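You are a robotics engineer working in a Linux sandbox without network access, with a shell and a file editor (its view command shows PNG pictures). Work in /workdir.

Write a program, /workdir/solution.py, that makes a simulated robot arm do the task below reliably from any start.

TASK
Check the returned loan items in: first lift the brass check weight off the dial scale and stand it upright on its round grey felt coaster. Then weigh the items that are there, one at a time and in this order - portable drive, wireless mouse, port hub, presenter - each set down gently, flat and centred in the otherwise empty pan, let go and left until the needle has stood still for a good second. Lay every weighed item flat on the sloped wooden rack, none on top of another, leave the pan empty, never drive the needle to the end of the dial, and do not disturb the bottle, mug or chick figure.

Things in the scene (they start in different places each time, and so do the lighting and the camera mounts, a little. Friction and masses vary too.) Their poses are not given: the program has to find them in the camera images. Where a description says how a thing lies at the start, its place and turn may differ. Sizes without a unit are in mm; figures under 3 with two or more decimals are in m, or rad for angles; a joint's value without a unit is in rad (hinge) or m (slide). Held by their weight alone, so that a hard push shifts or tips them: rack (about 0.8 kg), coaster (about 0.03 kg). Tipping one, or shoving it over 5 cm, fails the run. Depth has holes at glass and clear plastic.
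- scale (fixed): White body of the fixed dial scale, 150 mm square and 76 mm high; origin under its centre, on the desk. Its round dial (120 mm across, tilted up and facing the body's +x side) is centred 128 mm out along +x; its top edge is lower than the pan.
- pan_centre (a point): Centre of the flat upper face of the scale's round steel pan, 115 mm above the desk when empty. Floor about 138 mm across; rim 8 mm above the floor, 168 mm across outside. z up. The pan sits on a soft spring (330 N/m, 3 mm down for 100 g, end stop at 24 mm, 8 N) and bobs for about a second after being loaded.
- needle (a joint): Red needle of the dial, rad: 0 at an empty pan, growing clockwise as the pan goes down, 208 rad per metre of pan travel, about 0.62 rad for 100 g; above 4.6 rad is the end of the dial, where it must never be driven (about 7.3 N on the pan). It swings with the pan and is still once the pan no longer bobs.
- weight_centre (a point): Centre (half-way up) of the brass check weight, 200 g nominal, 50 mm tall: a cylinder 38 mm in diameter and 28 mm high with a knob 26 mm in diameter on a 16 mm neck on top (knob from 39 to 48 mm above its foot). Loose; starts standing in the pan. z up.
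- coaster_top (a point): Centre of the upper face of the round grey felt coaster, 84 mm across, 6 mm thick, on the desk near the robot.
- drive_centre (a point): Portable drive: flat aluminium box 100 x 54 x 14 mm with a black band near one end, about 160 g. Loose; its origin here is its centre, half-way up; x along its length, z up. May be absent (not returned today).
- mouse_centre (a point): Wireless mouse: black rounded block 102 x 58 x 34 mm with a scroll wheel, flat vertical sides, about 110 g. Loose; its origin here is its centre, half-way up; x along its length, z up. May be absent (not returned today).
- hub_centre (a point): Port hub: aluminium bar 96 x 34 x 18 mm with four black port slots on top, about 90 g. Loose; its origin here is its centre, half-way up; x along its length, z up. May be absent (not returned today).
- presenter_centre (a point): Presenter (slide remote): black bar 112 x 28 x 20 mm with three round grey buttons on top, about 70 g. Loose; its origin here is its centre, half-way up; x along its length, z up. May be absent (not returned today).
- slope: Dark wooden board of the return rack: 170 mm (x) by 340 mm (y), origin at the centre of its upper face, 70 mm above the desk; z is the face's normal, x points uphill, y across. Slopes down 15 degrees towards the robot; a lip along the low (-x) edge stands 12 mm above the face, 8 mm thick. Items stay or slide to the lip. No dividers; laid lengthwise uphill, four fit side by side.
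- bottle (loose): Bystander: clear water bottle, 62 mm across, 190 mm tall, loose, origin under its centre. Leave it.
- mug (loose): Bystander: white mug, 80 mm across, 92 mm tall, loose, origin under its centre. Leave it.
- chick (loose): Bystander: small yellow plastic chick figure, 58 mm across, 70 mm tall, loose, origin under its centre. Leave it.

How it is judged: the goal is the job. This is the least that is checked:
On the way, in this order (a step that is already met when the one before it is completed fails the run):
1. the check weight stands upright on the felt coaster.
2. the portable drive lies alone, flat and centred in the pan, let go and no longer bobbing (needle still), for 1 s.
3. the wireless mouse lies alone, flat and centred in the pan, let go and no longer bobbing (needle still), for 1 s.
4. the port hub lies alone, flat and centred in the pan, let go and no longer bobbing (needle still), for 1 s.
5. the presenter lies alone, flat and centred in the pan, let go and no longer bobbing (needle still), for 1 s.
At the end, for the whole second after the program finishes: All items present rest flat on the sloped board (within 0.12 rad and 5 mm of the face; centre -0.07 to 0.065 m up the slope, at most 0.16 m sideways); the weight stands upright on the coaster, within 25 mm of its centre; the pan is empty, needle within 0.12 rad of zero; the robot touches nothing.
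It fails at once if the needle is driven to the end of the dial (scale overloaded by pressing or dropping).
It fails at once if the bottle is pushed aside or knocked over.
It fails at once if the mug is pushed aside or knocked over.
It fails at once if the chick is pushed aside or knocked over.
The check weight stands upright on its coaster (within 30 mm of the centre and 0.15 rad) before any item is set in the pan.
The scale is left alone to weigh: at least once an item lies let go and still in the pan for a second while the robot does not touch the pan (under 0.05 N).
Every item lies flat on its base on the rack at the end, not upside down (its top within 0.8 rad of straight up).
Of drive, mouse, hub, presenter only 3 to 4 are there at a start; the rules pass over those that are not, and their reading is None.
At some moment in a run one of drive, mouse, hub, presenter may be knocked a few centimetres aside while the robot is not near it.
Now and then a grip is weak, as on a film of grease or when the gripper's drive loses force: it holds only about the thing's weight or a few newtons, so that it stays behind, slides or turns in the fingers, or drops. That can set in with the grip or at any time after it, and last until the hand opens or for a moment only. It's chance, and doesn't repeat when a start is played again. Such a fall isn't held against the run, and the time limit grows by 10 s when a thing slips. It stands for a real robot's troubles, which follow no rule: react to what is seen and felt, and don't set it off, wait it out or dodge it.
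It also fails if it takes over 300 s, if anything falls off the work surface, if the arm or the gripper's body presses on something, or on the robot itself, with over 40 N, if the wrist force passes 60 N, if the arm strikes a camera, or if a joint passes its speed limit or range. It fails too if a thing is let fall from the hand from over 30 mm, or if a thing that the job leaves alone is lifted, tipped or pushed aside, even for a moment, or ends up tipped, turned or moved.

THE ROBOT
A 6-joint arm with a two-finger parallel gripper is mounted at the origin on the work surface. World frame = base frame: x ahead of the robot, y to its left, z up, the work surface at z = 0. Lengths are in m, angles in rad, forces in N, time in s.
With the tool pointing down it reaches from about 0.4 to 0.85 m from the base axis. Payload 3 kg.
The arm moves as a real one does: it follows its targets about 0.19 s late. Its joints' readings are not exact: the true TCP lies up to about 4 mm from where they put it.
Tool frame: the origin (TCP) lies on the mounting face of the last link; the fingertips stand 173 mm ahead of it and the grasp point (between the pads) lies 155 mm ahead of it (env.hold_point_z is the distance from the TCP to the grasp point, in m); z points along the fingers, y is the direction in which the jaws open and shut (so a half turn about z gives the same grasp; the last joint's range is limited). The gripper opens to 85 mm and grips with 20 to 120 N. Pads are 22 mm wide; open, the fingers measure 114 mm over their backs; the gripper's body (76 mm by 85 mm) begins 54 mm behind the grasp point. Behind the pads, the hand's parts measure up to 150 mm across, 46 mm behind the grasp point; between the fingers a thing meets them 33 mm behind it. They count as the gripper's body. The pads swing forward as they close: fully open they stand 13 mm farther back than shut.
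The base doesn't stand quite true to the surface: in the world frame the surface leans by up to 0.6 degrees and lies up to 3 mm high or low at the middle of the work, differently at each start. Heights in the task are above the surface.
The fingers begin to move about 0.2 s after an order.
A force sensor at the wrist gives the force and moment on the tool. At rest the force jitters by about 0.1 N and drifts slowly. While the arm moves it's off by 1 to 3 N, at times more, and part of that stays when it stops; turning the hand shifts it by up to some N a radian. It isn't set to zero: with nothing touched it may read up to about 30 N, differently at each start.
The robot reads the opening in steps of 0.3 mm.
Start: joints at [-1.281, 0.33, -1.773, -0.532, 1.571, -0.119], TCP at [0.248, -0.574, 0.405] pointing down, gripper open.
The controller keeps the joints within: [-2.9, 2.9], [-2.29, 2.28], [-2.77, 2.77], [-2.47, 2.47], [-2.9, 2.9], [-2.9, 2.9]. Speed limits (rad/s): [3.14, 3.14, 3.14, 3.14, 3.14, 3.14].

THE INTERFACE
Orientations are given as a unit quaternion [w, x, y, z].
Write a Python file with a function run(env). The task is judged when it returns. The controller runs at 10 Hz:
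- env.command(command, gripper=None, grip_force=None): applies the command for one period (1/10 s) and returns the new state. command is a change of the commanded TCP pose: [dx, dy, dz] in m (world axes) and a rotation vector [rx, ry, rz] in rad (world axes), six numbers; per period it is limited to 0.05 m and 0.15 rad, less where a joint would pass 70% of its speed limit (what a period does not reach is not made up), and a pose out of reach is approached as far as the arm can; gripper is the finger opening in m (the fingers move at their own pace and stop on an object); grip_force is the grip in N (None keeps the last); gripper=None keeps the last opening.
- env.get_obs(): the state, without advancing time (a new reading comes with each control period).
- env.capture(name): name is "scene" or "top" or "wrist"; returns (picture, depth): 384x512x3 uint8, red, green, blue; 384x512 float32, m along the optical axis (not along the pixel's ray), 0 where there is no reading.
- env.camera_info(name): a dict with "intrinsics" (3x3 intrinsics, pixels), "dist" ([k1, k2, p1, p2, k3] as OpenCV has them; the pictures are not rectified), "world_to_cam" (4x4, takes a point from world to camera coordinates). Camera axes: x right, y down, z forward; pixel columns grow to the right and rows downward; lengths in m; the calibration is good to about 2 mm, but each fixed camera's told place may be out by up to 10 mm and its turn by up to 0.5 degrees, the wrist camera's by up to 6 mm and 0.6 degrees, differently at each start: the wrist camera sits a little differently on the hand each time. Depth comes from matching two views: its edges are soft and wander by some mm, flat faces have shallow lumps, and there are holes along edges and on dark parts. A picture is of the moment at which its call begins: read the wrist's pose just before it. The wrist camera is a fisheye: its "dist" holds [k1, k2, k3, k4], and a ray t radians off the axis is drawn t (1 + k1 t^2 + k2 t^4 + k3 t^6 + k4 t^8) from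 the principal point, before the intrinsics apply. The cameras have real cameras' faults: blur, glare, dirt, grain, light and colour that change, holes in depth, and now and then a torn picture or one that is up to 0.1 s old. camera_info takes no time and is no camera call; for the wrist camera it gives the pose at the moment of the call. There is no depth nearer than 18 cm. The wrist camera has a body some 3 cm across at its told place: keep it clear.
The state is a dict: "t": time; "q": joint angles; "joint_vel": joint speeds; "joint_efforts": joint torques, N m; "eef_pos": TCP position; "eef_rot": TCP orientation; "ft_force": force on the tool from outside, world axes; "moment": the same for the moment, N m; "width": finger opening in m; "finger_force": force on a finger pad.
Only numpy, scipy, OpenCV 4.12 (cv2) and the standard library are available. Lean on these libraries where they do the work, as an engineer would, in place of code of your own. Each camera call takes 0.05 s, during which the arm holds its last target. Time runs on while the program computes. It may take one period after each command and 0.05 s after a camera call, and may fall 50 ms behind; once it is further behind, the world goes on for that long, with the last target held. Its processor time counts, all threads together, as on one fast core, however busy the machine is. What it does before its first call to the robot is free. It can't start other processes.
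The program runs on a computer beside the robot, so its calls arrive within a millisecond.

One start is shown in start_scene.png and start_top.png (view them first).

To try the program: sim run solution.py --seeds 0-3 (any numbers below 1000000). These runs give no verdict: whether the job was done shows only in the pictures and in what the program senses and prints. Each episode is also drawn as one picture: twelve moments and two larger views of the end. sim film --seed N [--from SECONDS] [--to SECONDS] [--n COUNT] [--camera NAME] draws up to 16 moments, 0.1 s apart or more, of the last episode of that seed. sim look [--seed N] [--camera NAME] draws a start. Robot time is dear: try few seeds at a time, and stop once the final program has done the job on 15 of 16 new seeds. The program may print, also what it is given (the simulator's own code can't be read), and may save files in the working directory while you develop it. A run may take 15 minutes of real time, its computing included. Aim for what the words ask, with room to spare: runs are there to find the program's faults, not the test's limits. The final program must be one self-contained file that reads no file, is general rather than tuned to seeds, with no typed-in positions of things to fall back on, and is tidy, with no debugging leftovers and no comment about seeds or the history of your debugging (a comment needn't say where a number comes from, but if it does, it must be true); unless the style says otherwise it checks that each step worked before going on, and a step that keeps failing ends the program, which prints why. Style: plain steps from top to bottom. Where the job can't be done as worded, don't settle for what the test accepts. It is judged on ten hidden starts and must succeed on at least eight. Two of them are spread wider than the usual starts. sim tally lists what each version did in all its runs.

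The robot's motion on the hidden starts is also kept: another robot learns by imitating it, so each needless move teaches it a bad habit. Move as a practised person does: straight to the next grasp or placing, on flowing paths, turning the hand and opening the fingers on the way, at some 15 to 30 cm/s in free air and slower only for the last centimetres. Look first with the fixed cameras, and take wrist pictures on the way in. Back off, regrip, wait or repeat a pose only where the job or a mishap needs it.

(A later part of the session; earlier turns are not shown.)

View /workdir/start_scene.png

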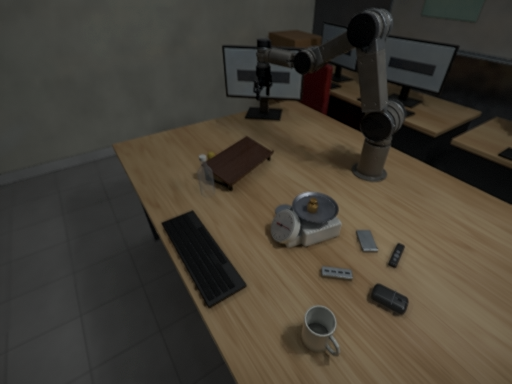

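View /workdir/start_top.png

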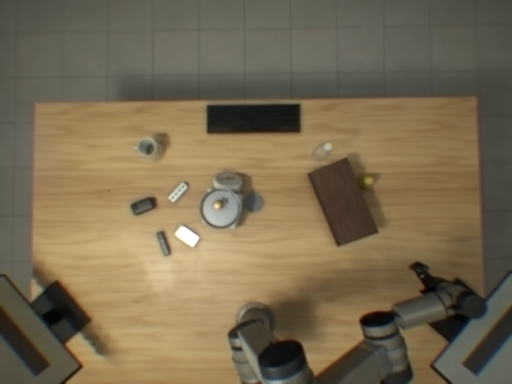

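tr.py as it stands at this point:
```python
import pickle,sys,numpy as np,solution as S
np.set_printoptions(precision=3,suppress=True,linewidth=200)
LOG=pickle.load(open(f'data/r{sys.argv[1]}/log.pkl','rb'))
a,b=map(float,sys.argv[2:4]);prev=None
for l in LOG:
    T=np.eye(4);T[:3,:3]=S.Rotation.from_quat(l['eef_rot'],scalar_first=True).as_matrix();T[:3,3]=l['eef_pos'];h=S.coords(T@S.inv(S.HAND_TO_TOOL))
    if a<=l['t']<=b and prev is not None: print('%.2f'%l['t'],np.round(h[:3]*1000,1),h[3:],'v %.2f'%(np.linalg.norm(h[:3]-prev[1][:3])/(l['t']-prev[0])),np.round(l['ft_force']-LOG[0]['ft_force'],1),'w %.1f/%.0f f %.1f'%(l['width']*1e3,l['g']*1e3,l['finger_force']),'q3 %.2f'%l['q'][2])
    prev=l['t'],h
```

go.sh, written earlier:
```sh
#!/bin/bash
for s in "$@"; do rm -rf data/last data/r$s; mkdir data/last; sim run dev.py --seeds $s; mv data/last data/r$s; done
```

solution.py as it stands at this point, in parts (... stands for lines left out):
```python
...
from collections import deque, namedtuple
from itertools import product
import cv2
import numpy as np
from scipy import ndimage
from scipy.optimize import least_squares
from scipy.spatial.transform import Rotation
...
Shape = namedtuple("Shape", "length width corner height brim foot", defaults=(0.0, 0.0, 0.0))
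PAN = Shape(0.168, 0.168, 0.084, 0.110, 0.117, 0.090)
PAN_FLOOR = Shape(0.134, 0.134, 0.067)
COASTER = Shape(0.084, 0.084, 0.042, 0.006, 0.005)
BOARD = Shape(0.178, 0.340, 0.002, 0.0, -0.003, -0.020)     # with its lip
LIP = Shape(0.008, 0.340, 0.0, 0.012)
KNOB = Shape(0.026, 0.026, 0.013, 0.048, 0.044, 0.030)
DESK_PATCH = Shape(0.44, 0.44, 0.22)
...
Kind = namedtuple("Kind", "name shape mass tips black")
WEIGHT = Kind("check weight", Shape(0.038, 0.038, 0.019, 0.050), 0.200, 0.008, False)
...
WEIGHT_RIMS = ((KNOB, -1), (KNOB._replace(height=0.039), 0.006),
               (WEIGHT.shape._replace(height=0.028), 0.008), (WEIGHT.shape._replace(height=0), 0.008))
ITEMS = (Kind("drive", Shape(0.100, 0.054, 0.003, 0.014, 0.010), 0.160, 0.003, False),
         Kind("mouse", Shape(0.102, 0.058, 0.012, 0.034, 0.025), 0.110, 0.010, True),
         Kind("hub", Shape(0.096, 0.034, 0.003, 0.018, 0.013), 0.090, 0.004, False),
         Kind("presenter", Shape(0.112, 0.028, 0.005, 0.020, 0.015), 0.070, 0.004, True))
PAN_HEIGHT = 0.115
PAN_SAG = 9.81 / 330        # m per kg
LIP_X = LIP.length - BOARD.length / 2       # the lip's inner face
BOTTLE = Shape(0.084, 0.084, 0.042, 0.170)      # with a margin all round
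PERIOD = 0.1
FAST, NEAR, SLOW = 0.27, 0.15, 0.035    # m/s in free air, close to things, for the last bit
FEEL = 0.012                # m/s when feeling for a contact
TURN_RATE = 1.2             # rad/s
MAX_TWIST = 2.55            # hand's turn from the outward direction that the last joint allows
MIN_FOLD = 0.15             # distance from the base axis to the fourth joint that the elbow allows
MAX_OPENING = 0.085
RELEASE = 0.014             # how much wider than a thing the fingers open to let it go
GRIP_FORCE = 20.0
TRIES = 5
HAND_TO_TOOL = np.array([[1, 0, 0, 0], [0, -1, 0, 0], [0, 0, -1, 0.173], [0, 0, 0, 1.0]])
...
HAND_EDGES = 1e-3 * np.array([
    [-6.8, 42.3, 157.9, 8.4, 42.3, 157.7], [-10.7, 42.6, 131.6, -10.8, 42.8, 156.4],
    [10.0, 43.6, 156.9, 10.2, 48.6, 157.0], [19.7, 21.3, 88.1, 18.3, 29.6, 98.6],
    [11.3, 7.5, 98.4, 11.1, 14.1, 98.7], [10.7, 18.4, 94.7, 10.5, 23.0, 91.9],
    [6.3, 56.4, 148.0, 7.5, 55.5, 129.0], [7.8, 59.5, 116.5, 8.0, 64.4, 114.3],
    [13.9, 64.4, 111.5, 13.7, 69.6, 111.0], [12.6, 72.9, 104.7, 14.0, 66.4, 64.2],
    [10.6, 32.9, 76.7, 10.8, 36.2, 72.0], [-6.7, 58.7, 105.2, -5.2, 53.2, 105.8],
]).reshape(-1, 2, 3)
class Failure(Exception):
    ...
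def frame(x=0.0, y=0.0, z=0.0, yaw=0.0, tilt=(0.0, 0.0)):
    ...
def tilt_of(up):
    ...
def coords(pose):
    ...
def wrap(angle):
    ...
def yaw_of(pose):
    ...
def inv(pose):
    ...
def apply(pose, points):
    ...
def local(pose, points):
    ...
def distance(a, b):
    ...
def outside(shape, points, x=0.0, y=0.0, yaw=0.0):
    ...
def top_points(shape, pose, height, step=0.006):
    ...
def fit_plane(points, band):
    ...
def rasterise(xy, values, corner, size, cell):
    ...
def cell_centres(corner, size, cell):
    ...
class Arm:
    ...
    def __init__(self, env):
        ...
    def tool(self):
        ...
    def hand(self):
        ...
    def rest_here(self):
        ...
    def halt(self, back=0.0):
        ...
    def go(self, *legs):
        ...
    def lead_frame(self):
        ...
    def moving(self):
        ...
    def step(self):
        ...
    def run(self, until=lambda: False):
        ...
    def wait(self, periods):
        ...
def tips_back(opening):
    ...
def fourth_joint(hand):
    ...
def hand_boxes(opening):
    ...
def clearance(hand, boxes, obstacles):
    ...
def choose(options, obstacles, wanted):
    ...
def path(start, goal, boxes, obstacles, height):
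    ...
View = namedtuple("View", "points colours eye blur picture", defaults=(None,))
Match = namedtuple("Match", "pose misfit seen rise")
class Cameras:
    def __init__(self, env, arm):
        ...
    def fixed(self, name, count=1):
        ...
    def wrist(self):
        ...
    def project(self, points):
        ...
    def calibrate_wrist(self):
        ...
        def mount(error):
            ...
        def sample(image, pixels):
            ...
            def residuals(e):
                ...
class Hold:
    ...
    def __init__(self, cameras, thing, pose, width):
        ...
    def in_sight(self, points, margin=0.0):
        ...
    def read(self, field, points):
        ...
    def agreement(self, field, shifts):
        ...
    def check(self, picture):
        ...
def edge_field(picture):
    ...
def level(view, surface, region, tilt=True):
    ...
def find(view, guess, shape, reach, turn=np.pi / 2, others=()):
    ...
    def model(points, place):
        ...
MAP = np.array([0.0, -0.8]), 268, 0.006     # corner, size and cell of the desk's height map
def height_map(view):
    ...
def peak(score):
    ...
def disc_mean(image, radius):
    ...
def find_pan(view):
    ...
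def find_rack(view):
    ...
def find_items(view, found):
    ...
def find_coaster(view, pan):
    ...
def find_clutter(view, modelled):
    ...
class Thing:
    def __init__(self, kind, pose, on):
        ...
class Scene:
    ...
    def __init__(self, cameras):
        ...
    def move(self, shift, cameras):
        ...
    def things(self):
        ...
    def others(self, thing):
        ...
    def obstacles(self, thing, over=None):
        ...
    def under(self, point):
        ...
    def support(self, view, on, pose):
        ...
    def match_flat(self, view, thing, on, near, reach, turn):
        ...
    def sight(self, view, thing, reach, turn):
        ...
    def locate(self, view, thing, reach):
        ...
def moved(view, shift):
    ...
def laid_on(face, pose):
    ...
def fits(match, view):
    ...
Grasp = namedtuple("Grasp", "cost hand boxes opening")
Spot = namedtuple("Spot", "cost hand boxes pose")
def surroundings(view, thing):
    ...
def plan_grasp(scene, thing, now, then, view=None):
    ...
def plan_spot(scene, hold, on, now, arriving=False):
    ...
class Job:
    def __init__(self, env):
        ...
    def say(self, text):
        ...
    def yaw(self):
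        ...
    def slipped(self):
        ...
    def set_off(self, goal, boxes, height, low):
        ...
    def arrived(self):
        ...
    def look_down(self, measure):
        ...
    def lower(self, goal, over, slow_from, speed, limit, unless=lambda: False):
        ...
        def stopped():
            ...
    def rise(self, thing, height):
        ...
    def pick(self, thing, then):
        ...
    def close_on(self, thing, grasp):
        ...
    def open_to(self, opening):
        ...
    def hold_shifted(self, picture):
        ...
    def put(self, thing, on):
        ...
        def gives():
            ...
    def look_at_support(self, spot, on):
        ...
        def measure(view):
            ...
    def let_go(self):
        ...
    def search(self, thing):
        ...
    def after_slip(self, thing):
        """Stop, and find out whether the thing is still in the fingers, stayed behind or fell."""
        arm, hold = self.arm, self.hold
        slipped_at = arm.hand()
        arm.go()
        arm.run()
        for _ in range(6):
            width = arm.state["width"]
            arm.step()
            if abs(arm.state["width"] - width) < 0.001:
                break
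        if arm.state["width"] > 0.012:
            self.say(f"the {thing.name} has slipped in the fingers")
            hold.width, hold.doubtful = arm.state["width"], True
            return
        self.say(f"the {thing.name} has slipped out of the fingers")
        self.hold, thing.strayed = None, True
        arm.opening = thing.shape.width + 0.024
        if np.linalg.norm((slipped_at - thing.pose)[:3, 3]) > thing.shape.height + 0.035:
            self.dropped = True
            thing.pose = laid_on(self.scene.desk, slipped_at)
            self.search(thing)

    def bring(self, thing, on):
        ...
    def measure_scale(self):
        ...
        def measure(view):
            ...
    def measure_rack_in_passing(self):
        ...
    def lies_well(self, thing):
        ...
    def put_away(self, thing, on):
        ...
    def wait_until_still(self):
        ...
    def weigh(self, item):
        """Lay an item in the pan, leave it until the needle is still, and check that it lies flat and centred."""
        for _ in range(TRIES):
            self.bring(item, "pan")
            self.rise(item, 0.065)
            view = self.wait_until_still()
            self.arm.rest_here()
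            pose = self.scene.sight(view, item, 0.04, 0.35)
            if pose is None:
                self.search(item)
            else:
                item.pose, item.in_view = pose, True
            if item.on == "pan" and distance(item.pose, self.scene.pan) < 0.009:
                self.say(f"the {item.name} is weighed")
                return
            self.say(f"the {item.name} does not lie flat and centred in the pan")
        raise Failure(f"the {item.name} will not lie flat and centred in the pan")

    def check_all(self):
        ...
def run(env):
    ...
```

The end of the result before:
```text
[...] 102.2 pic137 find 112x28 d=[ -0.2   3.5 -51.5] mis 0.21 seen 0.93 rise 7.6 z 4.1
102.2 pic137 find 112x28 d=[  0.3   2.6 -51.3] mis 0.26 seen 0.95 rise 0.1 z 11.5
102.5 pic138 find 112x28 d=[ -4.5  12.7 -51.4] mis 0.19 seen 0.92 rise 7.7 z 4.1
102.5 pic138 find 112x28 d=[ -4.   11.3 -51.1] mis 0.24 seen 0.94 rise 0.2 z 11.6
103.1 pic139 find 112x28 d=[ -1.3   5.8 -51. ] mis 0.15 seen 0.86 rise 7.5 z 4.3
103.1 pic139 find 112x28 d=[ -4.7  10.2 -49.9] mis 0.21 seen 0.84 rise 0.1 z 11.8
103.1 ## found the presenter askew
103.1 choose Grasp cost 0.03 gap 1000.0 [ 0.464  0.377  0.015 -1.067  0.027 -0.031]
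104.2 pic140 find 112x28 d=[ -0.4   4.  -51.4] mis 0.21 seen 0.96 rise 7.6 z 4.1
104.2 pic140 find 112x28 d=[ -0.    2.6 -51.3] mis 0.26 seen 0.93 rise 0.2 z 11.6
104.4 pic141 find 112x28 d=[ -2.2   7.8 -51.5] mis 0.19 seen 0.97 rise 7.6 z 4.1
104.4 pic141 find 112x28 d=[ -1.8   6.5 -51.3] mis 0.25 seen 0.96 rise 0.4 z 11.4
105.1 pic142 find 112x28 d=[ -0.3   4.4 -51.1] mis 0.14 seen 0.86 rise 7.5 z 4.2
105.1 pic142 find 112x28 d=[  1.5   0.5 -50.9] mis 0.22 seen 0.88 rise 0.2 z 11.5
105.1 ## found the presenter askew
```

```bash
cd /workdir; sed -i 's/        if arm.state\["width"\] > 0.012:/        if arm.state["width"] > 0.012 and arm.state["finger_force"] > 0.3:/' solution.py
mk(){ echo "$1" > x.py; cat slide.py drop.py >> x.py; python3 mkdev.py x.py; }
mk "SLIDES=[];FORCE_DOUBT=False;DROPS=[]"; ./go.sh 20 21 22 23 24 25 | grep -v -e 'is weighed' -e 'is on the' -e '^1 run' -e printed; grep -h check data/r2[0-5]/ev.txt | grep pic | awk '{print $4,$5,$6,$7}' | sort | head -20; grep -h 'True' data/r2[0-5]/ev.txt
```

```text
seed 20: ran (60.88 s, 1.48 s of it while the program computed)
  peaks (forces smoothed over 0.04 s; joint_speed as a share of its limit): {'wrist_N': 2.94, 'joint_speed': 0.5}
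      0.0 s  found: mouse, hub, presenter
     59.1 s  done
seed 20 drawn, picture: /workdir/pics/film_24_20.png
seed 21: ran (77.59 s, 2.34 s of it while the program computed)
  peaks (forces smoothed over 0.04 s; joint_speed as a share of its limit): {'wrist_N': 4.43, 'joint_speed': 0.54}
      0.0 s  found: drive, mouse, hub, presenter
     75.2 s  done
seed 21 drawn, picture: /workdir/pics/film_25_21.png
seed 22: ran (74.98 s, 1.62 s of it while the program computed)
  peaks (forces smoothed over 0.04 s; joint_speed as a share of its limit): {'wrist_N': 4.23, 'joint_speed': 0.41}
      0.0 s  found: drive, mouse, hub, presenter
     73.4 s  done
seed 22 drawn, picture: /workdir/pics/film_26_22.png
seed 23: ran (74.18 s, 1.43 s of it while the program computed)
  peaks (forces smoothed over 0.04 s; joint_speed as a share of its limit): {'wrist_N': 5.38, 'joint_speed': 0.43}
      0.0 s  found: drive, mouse, hub, presenter
     72.6 s  done
seed 23 drawn, picture: /workdir/pics/film_27_23.png
seed 24: ran (61.76 s, 0.96 s of it while the program computed)
  peaks (forces smoothed over 0.04 s; joint_speed as a share of its limit): {'wrist_N': 7.01, 'joint_speed': 0.33}
      0.0 s  found: mouse, hub, presenter
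     60.1 s  done
seed 24 drawn, picture: /workdir/pics/film_28_24.png
seed 25: ran (63.83 s, 1.43 s of it while the program computed)
  peaks (forces smoothed over 0.04 s; joint_speed as a share of its limit): {'wrist_N': 13.64, 'joint_speed': 0.26}
      0.0 s  found: drive, mouse, hub
     30.8 s  the mouse has slipped out of the fingers
     31.0 s  found the mouse on the desk
     62.1 s  done
seed 25 drawn, picture: /workdir/pics/film_29_25.png
False [0.5 0.5] [-0.0002
False [0.68 0.68] [-0.0003
False [0.7 0.7] [-0.0003
False [0.73 0.73] [-0.0003
False [0.74 0.73] [-0.0001
False [0.76 0.75] [-0.0003
False [0.77 0.78] [-0.0001
False [0.78 0.78] [-0.0002
False [0.79 0.79] [-0.0002
False [0.8 0.88] [
False [0.8 0.8] [
False [0.8 0.8] [-0.0003
False [0.81 0.8 ]
False [0.81 0.81] [
False [0.81 0.81] [-0.0003
False [0.81 0.81] [-0.0003
False [0.82 0.81] [-0.0003
False [0.82 0.82] [
False [0.83 0.83] [-0.0003
False [0.85 0.84] [
```

```bash
cd /workdir; awk '$1>26 && $1<37' data/r25/ev.txt; python3 tr.py 25 29 31.2; grep -h check data/r2[0-5]/ev.txt | grep pic | sed 's/.*False \[//; s/\].*//' | awk '{printf "%.2f\n", $2-$1}' | sort -n | tail -5; cat > stat.py <<'E'
import pickle,sys,numpy as np
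for s in sys.argv[1:]:
    L=pickle.load(open(f'data/r{s}/log.pkl','rb'));t=np.array([l['t'] for l in L]);d=np.diff(t)
    print(s,'start %.1f'%t[0],'q3 %.2f'%min(l['q'][2] for l in L),'q6 %.2f'%max(abs(l['q'][5]) for l in L),[(float(round(a,1)),float(round(b,2))) for a,b in zip(t[1:],d) if b>.21])
E
python3 stat.py 20 21 22 23 24 25; grep -h choose data/r2[0-5]/ev.txt | awk '$7<8' ; grep -h find data/r2[0-5]/ev.txt | grep -v 178x | sed 's/.*find \([0-9x]*\).*mis/\1/' | awk '$2>0.17||$4<0.6'; sim tally
```

View /workdir/pics/film_29_25.png

```text
 27.7 pic34 find 102x58 d=[-3.  -4.4 -1.2] mis 0.07 seen 0.96 rise -0.0 z -2.1
 27.9 pic35 find 102x58 d=[-3.1 -4.6 -1.5] mis 0.07 seen 0.98 rise -0.1 z -2.0
 27.9 choose Grasp cost 0.78 gap 18.0 [ 4.780e-01  4.880e-01  3.000e-03  1.287e+00 -1.000e-03  1.300e-02]
 29.5 choose Spot cost 0.00 gap 1000.0 [ 0.512 -0.06   0.114  0.128  0.001  0.011]
 30.8 ## the mouse has slipped out of the fingers
 31.0 pic38 find 102x58 d=[25.  36.8 54.6] mis 0.09 seen 0.18 rise -1.3 z -1.2
 31.0 pic38 find 102x58 d=[28.6 34.  48.6] mis 0.25 seen 0.20 rise -0.8 z 15.9
 31.0 pic44 find 102x58 d=[-2.7 -2.1 53.9] mis 0.08 seen 1.00 rise -1.1 z -1.6
 31.0 pic44 find 102x58 d=[ 33.8 -11.5 -51. ] mis 0.43 seen 0.64 rise -12.2 z -3.2
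 31.0 pic44 find 102x58 d=[47.9 33.1  1.4] mis 0.37 seen 0.44 rise -5.4 z -3.3
 31.0 ## found the mouse on the desk
 31.0 choose Grasp cost 0.78 gap 59.5 [0.488 0.49  0.004 1.24  0.002 0.01 ]
 32.6 pic45 find 102x58 d=[-9.7  3.8  1. ] mis 0.07 seen 0.91 rise -0.1 z -2.1
 32.7 pic46 find 102x58 d=[-9.7  4.  -0.1] mis 0.06 seen 0.94 rise -0.1 z -1.9
 32.7 choose Grasp cost 0.69 gap 18.3 [ 4.810e-01  4.820e-01  3.000e-03  1.238e+00 -1.000e-03  1.300e-02]
 34.4 choose Spot cost 0.00 gap 1000.0 [ 0.512 -0.06   0.115  0.104  0.001  0.01 ]
 36.2 check pic48 False [0.8 0.8] [-0.0003  0.     -0.0051  0.     -0.      0.0001]
29.00 [477.3 487.8   4.7] [ 1.288 -0.001  0.014] v 0.03 [0.5 0.8 0.3] w 82.0/82 f 0.0 q3 -1.69
29.10 [477.4 487.5   3.5] [ 1.287 -0.002  0.014] v 0.01 [1.2 0.2 0.1] w 82.0/0 f 0.0 q3 -1.69
29.20 [477.5 487.4   3. ] [ 1.287 -0.002  0.014] v 0.01 [1.  0.1 0.4] w 82.0/0 f 0.0 q3 -1.69
29.30 [477.5 487.3   2.8] [ 1.287 -0.002  0.014] v 0.00 [1.1 0.1 0.2] w 69.7/0 f 0.0 q3 -1.69
29.40 [477.6 487.3   2.9] [ 1.287 -0.001  0.014] v 0.00 [1.8 0.9 1.8] w 57.8/0 f 22.8 q3 -1.69
29.50 [477.6 487.3   2.9] [ 1.287 -0.001  0.014] v 0.00 [1.3 0.3 0.9] w 57.8/0 f 23.0 q3 -1.69
29.65 [477.6 487.3   2.9] [ 1.287 -0.001  0.014] v 0.00 [ 1.3  0.1 -0.5] w 57.8/0 f 16.7 q3 -1.69
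29.75 [477.6 487.3   2.9] [ 1.287 -0.001  0.014] v 0.00 [ 0.8  0.1 -0.3] w 57.8/0 f 7.1 q3 -1.69
29.85 [477.9 487.6   6.5] [ 1.286 -0.001  0.014] v 0.04 [ 0.4  0.5 -1.1] w 57.8/0 f 6.2 q3 -1.69
29.95 [479.  485.4  15.8] [1.28  0.    0.012] v 0.10 [ 0.9  0.5 -0.2] w 57.8/0 f 4.5 q3 -1.70
30.05 [479.5 477.9  26.3] [1.264 0.    0.012] v 0.13 [ 0.2  1.  -1. ] w 57.8/0 f 6.3 q3 -1.72
30.15 [480.6 464.8  36.8] [1.236 0.001 0.012] v 0.17 [ 1.5  1.2 -0.1] w 46.4/0 f 0.0 q3 -1.75
30.25 [480.9 445.   44.8] [ 1.196 -0.003  0.016] v 0.21 [1.6 0.5 0.4] w 30.7/0 f 0.0 q3 -1.80
30.35 [481.9 421.5  52.5] [ 1.147 -0.004  0.019] v 0.25 [-0.   0.9  1.1] w 14.7/0 f 0.0 q3 -1.85
30.50 [484.3 388.6  63.4] [ 1.077 -0.003  0.019] v 0.23 [ 1.3 -0.9 -0. ] w 0.0/0 f 0.0 q3 -1.92
30.60 [485.1 371.2  68.7] [ 1.04  -0.003  0.019] v 0.18 [0.1 0.9 1.2] w 0.0/0 f 0.0 q3 -1.96
30.70 [485.9 356.   73.6] [ 1.008 -0.002  0.019] v 0.16 [1.6 0.6 0.3] w 0.0/0 f 0.0 q3 -1.99
30.80 [486.7 345.4  77.6] [ 0.985 -0.     0.017] v 0.11 [ 0.8 -0.2 -0.2] w 0.0/0 f 0.0 q3 -2.01
30.90 [487.  340.1  79.6] [0.974 0.    0.015] v 0.06 [ 0.6 -0.5  0.2] w 0.0/82 f 0.0 q3 -2.02
31.00 [487.  338.1  80.5] [0.969 0.001 0.015] v 0.02 [ 1.  -0.   0.4] w 0.0/82 f 0.0 q3 -2.03
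0.00
0.01
0.04
0.06
0.08
20 start 1.6 q3 -2.55 q6 2.37 []
21 start 1.7 q3 -2.60 q6 1.33 [(22.5, 0.22)]
22 start 1.9 q3 -2.64 q6 1.77 []
23 start 1.7 q3 -2.67 q6 1.79 []
24 start 1.1 q3 -2.65 q6 1.94 []
25 start 1.6 q3 -2.66 q6 1.98 [(31.6, 0.58)]
 39.0 choose Spot cost 1.85 gap 5.2 [ 0.529 -0.352  0.07  -0.996 -0.218 -0.146]
 41.0 choose Spot cost 1.74 gap 4.8 [ 0.53  -0.353  0.069 -0.996 -0.218 -0.145]
 55.0 choose Spot cost 3.05 gap 6.3 [ 0.584 -0.327  0.072 -0.996 -0.219 -0.146]
 57.0 choose Spot cost 2.96 gap 4.2 [ 0.582 -0.328  0.072 -1.001 -0.219 -0.146]
 40.6 choose Spot cost 1.53 gap 7.1 [ 0.443 -0.42   0.074 -1.021 -0.22  -0.127]
 54.0 choose Spot cost 3.40 gap 5.4 [ 0.506 -0.379  0.07  -1.021 -0.22  -0.128]
 56.1 choose Spot cost 3.26 gap 5.6 [ 0.506 -0.379  0.07  -1.029 -0.22  -0.127]
 71.0 choose Spot cost 4.67 gap 6.0 [ 0.561 -0.355  0.072 -1.029 -0.22  -0.127]
 73.0 choose Spot cost 4.51 gap 6.7 [ 0.561 -0.355  0.072 -1.031 -0.219 -0.125]
 37.2 choose Spot cost 1.56 gap 5.6 [ 0.448 -0.386  0.068 -1.026 -0.22  -0.131]
 39.3 choose Spot cost 1.51 gap 6.6 [ 0.447 -0.386  0.068 -1.03  -0.22  -0.131]
 53.3 choose Spot cost 3.27 gap 5.7 [ 0.51  -0.345  0.065 -1.03  -0.221 -0.131]
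 55.2 choose Spot cost 3.25 gap 5.6 [ 0.51  -0.346  0.064 -1.034 -0.221 -0.131]
 69.5 choose Spot cost 4.65 gap 6.4 [ 0.565 -0.322  0.067 -1.034 -0.221 -0.131]
 71.2 choose Spot cost 4.45 gap 3.9 [ 0.562 -0.324  0.067 -1.038 -0.221 -0.13 ]
 38.3 choose Spot cost 1.79 gap 5.5 [ 0.433 -0.265  0.073 -1.056 -0.227 -0.131]
 40.6 choose Spot cost 1.53 gap 6.1 [ 0.433 -0.265  0.073 -1.064 -0.227 -0.13 ]
 54.4 choose Spot cost 3.52 gap 5.5 [ 0.497 -0.227  0.07  -1.064 -0.227 -0.13 ]
 56.4 choose Spot cost 3.26 gap 5.3 [ 0.497 -0.227  0.07  -1.07  -0.227 -0.129]
 68.6 choose Spot cost 4.58 gap 6.2 [ 0.553 -0.204  0.073 -1.07  -0.227 -0.128]
 70.4 choose Spot cost 4.50 gap 6.0 [ 0.553 -0.205  0.072 -1.072 -0.228 -0.129]
 38.7 choose Spot cost 1.78 gap 5.7 [ 0.409 -0.401  0.061 -1.031 -0.208 -0.137]
 41.5 choose Spot cost 1.70 gap 3.9 [ 0.407 -0.402  0.061 -1.037 -0.207 -0.135]
 55.3 choose Spot cost 2.96 gap 6.2 [ 0.462 -0.378  0.064 -1.037 -0.208 -0.136]
 57.9 choose Spot cost 2.78 gap 5.8 [ 0.455 -0.383  0.064 -1.044 -0.208 -0.135]
 44.4 choose Spot cost 1.52 gap 6.5 [ 0.429 -0.391  0.07  -1.036 -0.222 -0.125]
 57.9 choose Spot cost 3.32 gap 5.2 [ 0.492 -0.351  0.067 -1.036 -0.223 -0.126]
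 60.0 choose Spot cost 3.26 gap 5.6 [ 0.492 -0.351  0.067 -1.043 -0.222 -0.125]
96x34 0.19 seen 0.99 rise -2.1 z 0.8
96x34 0.18 seen 0.99 rise -0.4 z 1.2
100x54 0.20 seen 1.00 rise -0.0 z 65.3
100x54 0.19 seen 0.99 rise -0.0 z 65.3
100x54 0.18 seen 1.00 rise -0.2 z 65.4
100x54 0.21 seen 0.99 rise -0.0 z 58.6
100x54 0.22 seen 1.00 rise 0.1 z 58.6
100x54 0.19 seen 0.99 rise 0.1 z 58.4
100x54 0.18 seen 1.00 rise -0.1 z 63.7
100x54 0.23 seen 0.99 rise -0.0 z 63.7
100x54 0.21 seen 1.00 rise -0.0 z 63.7
168x168 0.19 seen 0.64 rise -0.0 z -2.7
100x54 0.19 seen 0.89 rise 2.0 z -4.1
102x58 0.09 seen 0.18 rise -1.3 z -1.2
102x58 0.25 seen 0.20 rise -0.8 z 15.9
102x58 0.43 seen 0.64 rise -12.2 z -3.2
102x58 0.37 seen 0.44 rise -5.4 z -3.3
96x34 0.18 seen 1.00 rise 1.3 z -1.6
100x54 0.19 seen 1.00 rise 0.1 z 61.6
100x54 0.19 seen 1.00 rise 0.1 z 61.4
version 1, probe0.py: 1 runs, on seeds 0; peak wrist force 0 N, highest fall 0 mm, largest shift of a thing to be left alone 0 mm
version 2, probe0.py: 11 runs, on seeds 1-11; peak wrist force 0 N, highest fall 0 mm, largest shift of a thing to be left alone 0 mm
version 3, probe1.py: 1 runs, on seeds 0; peak wrist force 53 N, highest fall 0 mm, largest shift of a thing to be left alone 0 mm
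version 4, probe2.py: 3 runs, on seeds 2,4,6; peak wrist force 63 N, highest fall 0 mm, largest shift of a thing to be left alone 4 mm
version 5, dev.py: 1 runs, on seeds 0; peak wrist force 10 N, highest fall 2 mm, largest shift of a thing to be left alone 0 mm
version 6, dev.py: 1 runs, on seeds 0; peak wrist force 5 N, highest fall 0 mm, largest shift of a thing to be left alone 0 mm
version 7, dev.py: 3 runs, on seeds 3-4,11; peak wrist force 57 N, highest fall 1 mm, largest shift of a thing to be left alone 0 mm
version 8, dev.py: 1 runs, on seeds 5; peak wrist force 20 N, highest fall 1 mm, largest shift of a thing to be left alone 0 mm
version 9, dev.py: 1 runs, on seeds 6; peak wrist force 27 N, highest fall 106 mm, largest shift of a thing to be left alone 0 mm
version 10, dev.py: 6 runs, on seeds 20-25; peak wrist force 14 N, highest fall 0 mm, largest shift of a thing to be left alone 0 mm
The program as it stands hasn't run.
```

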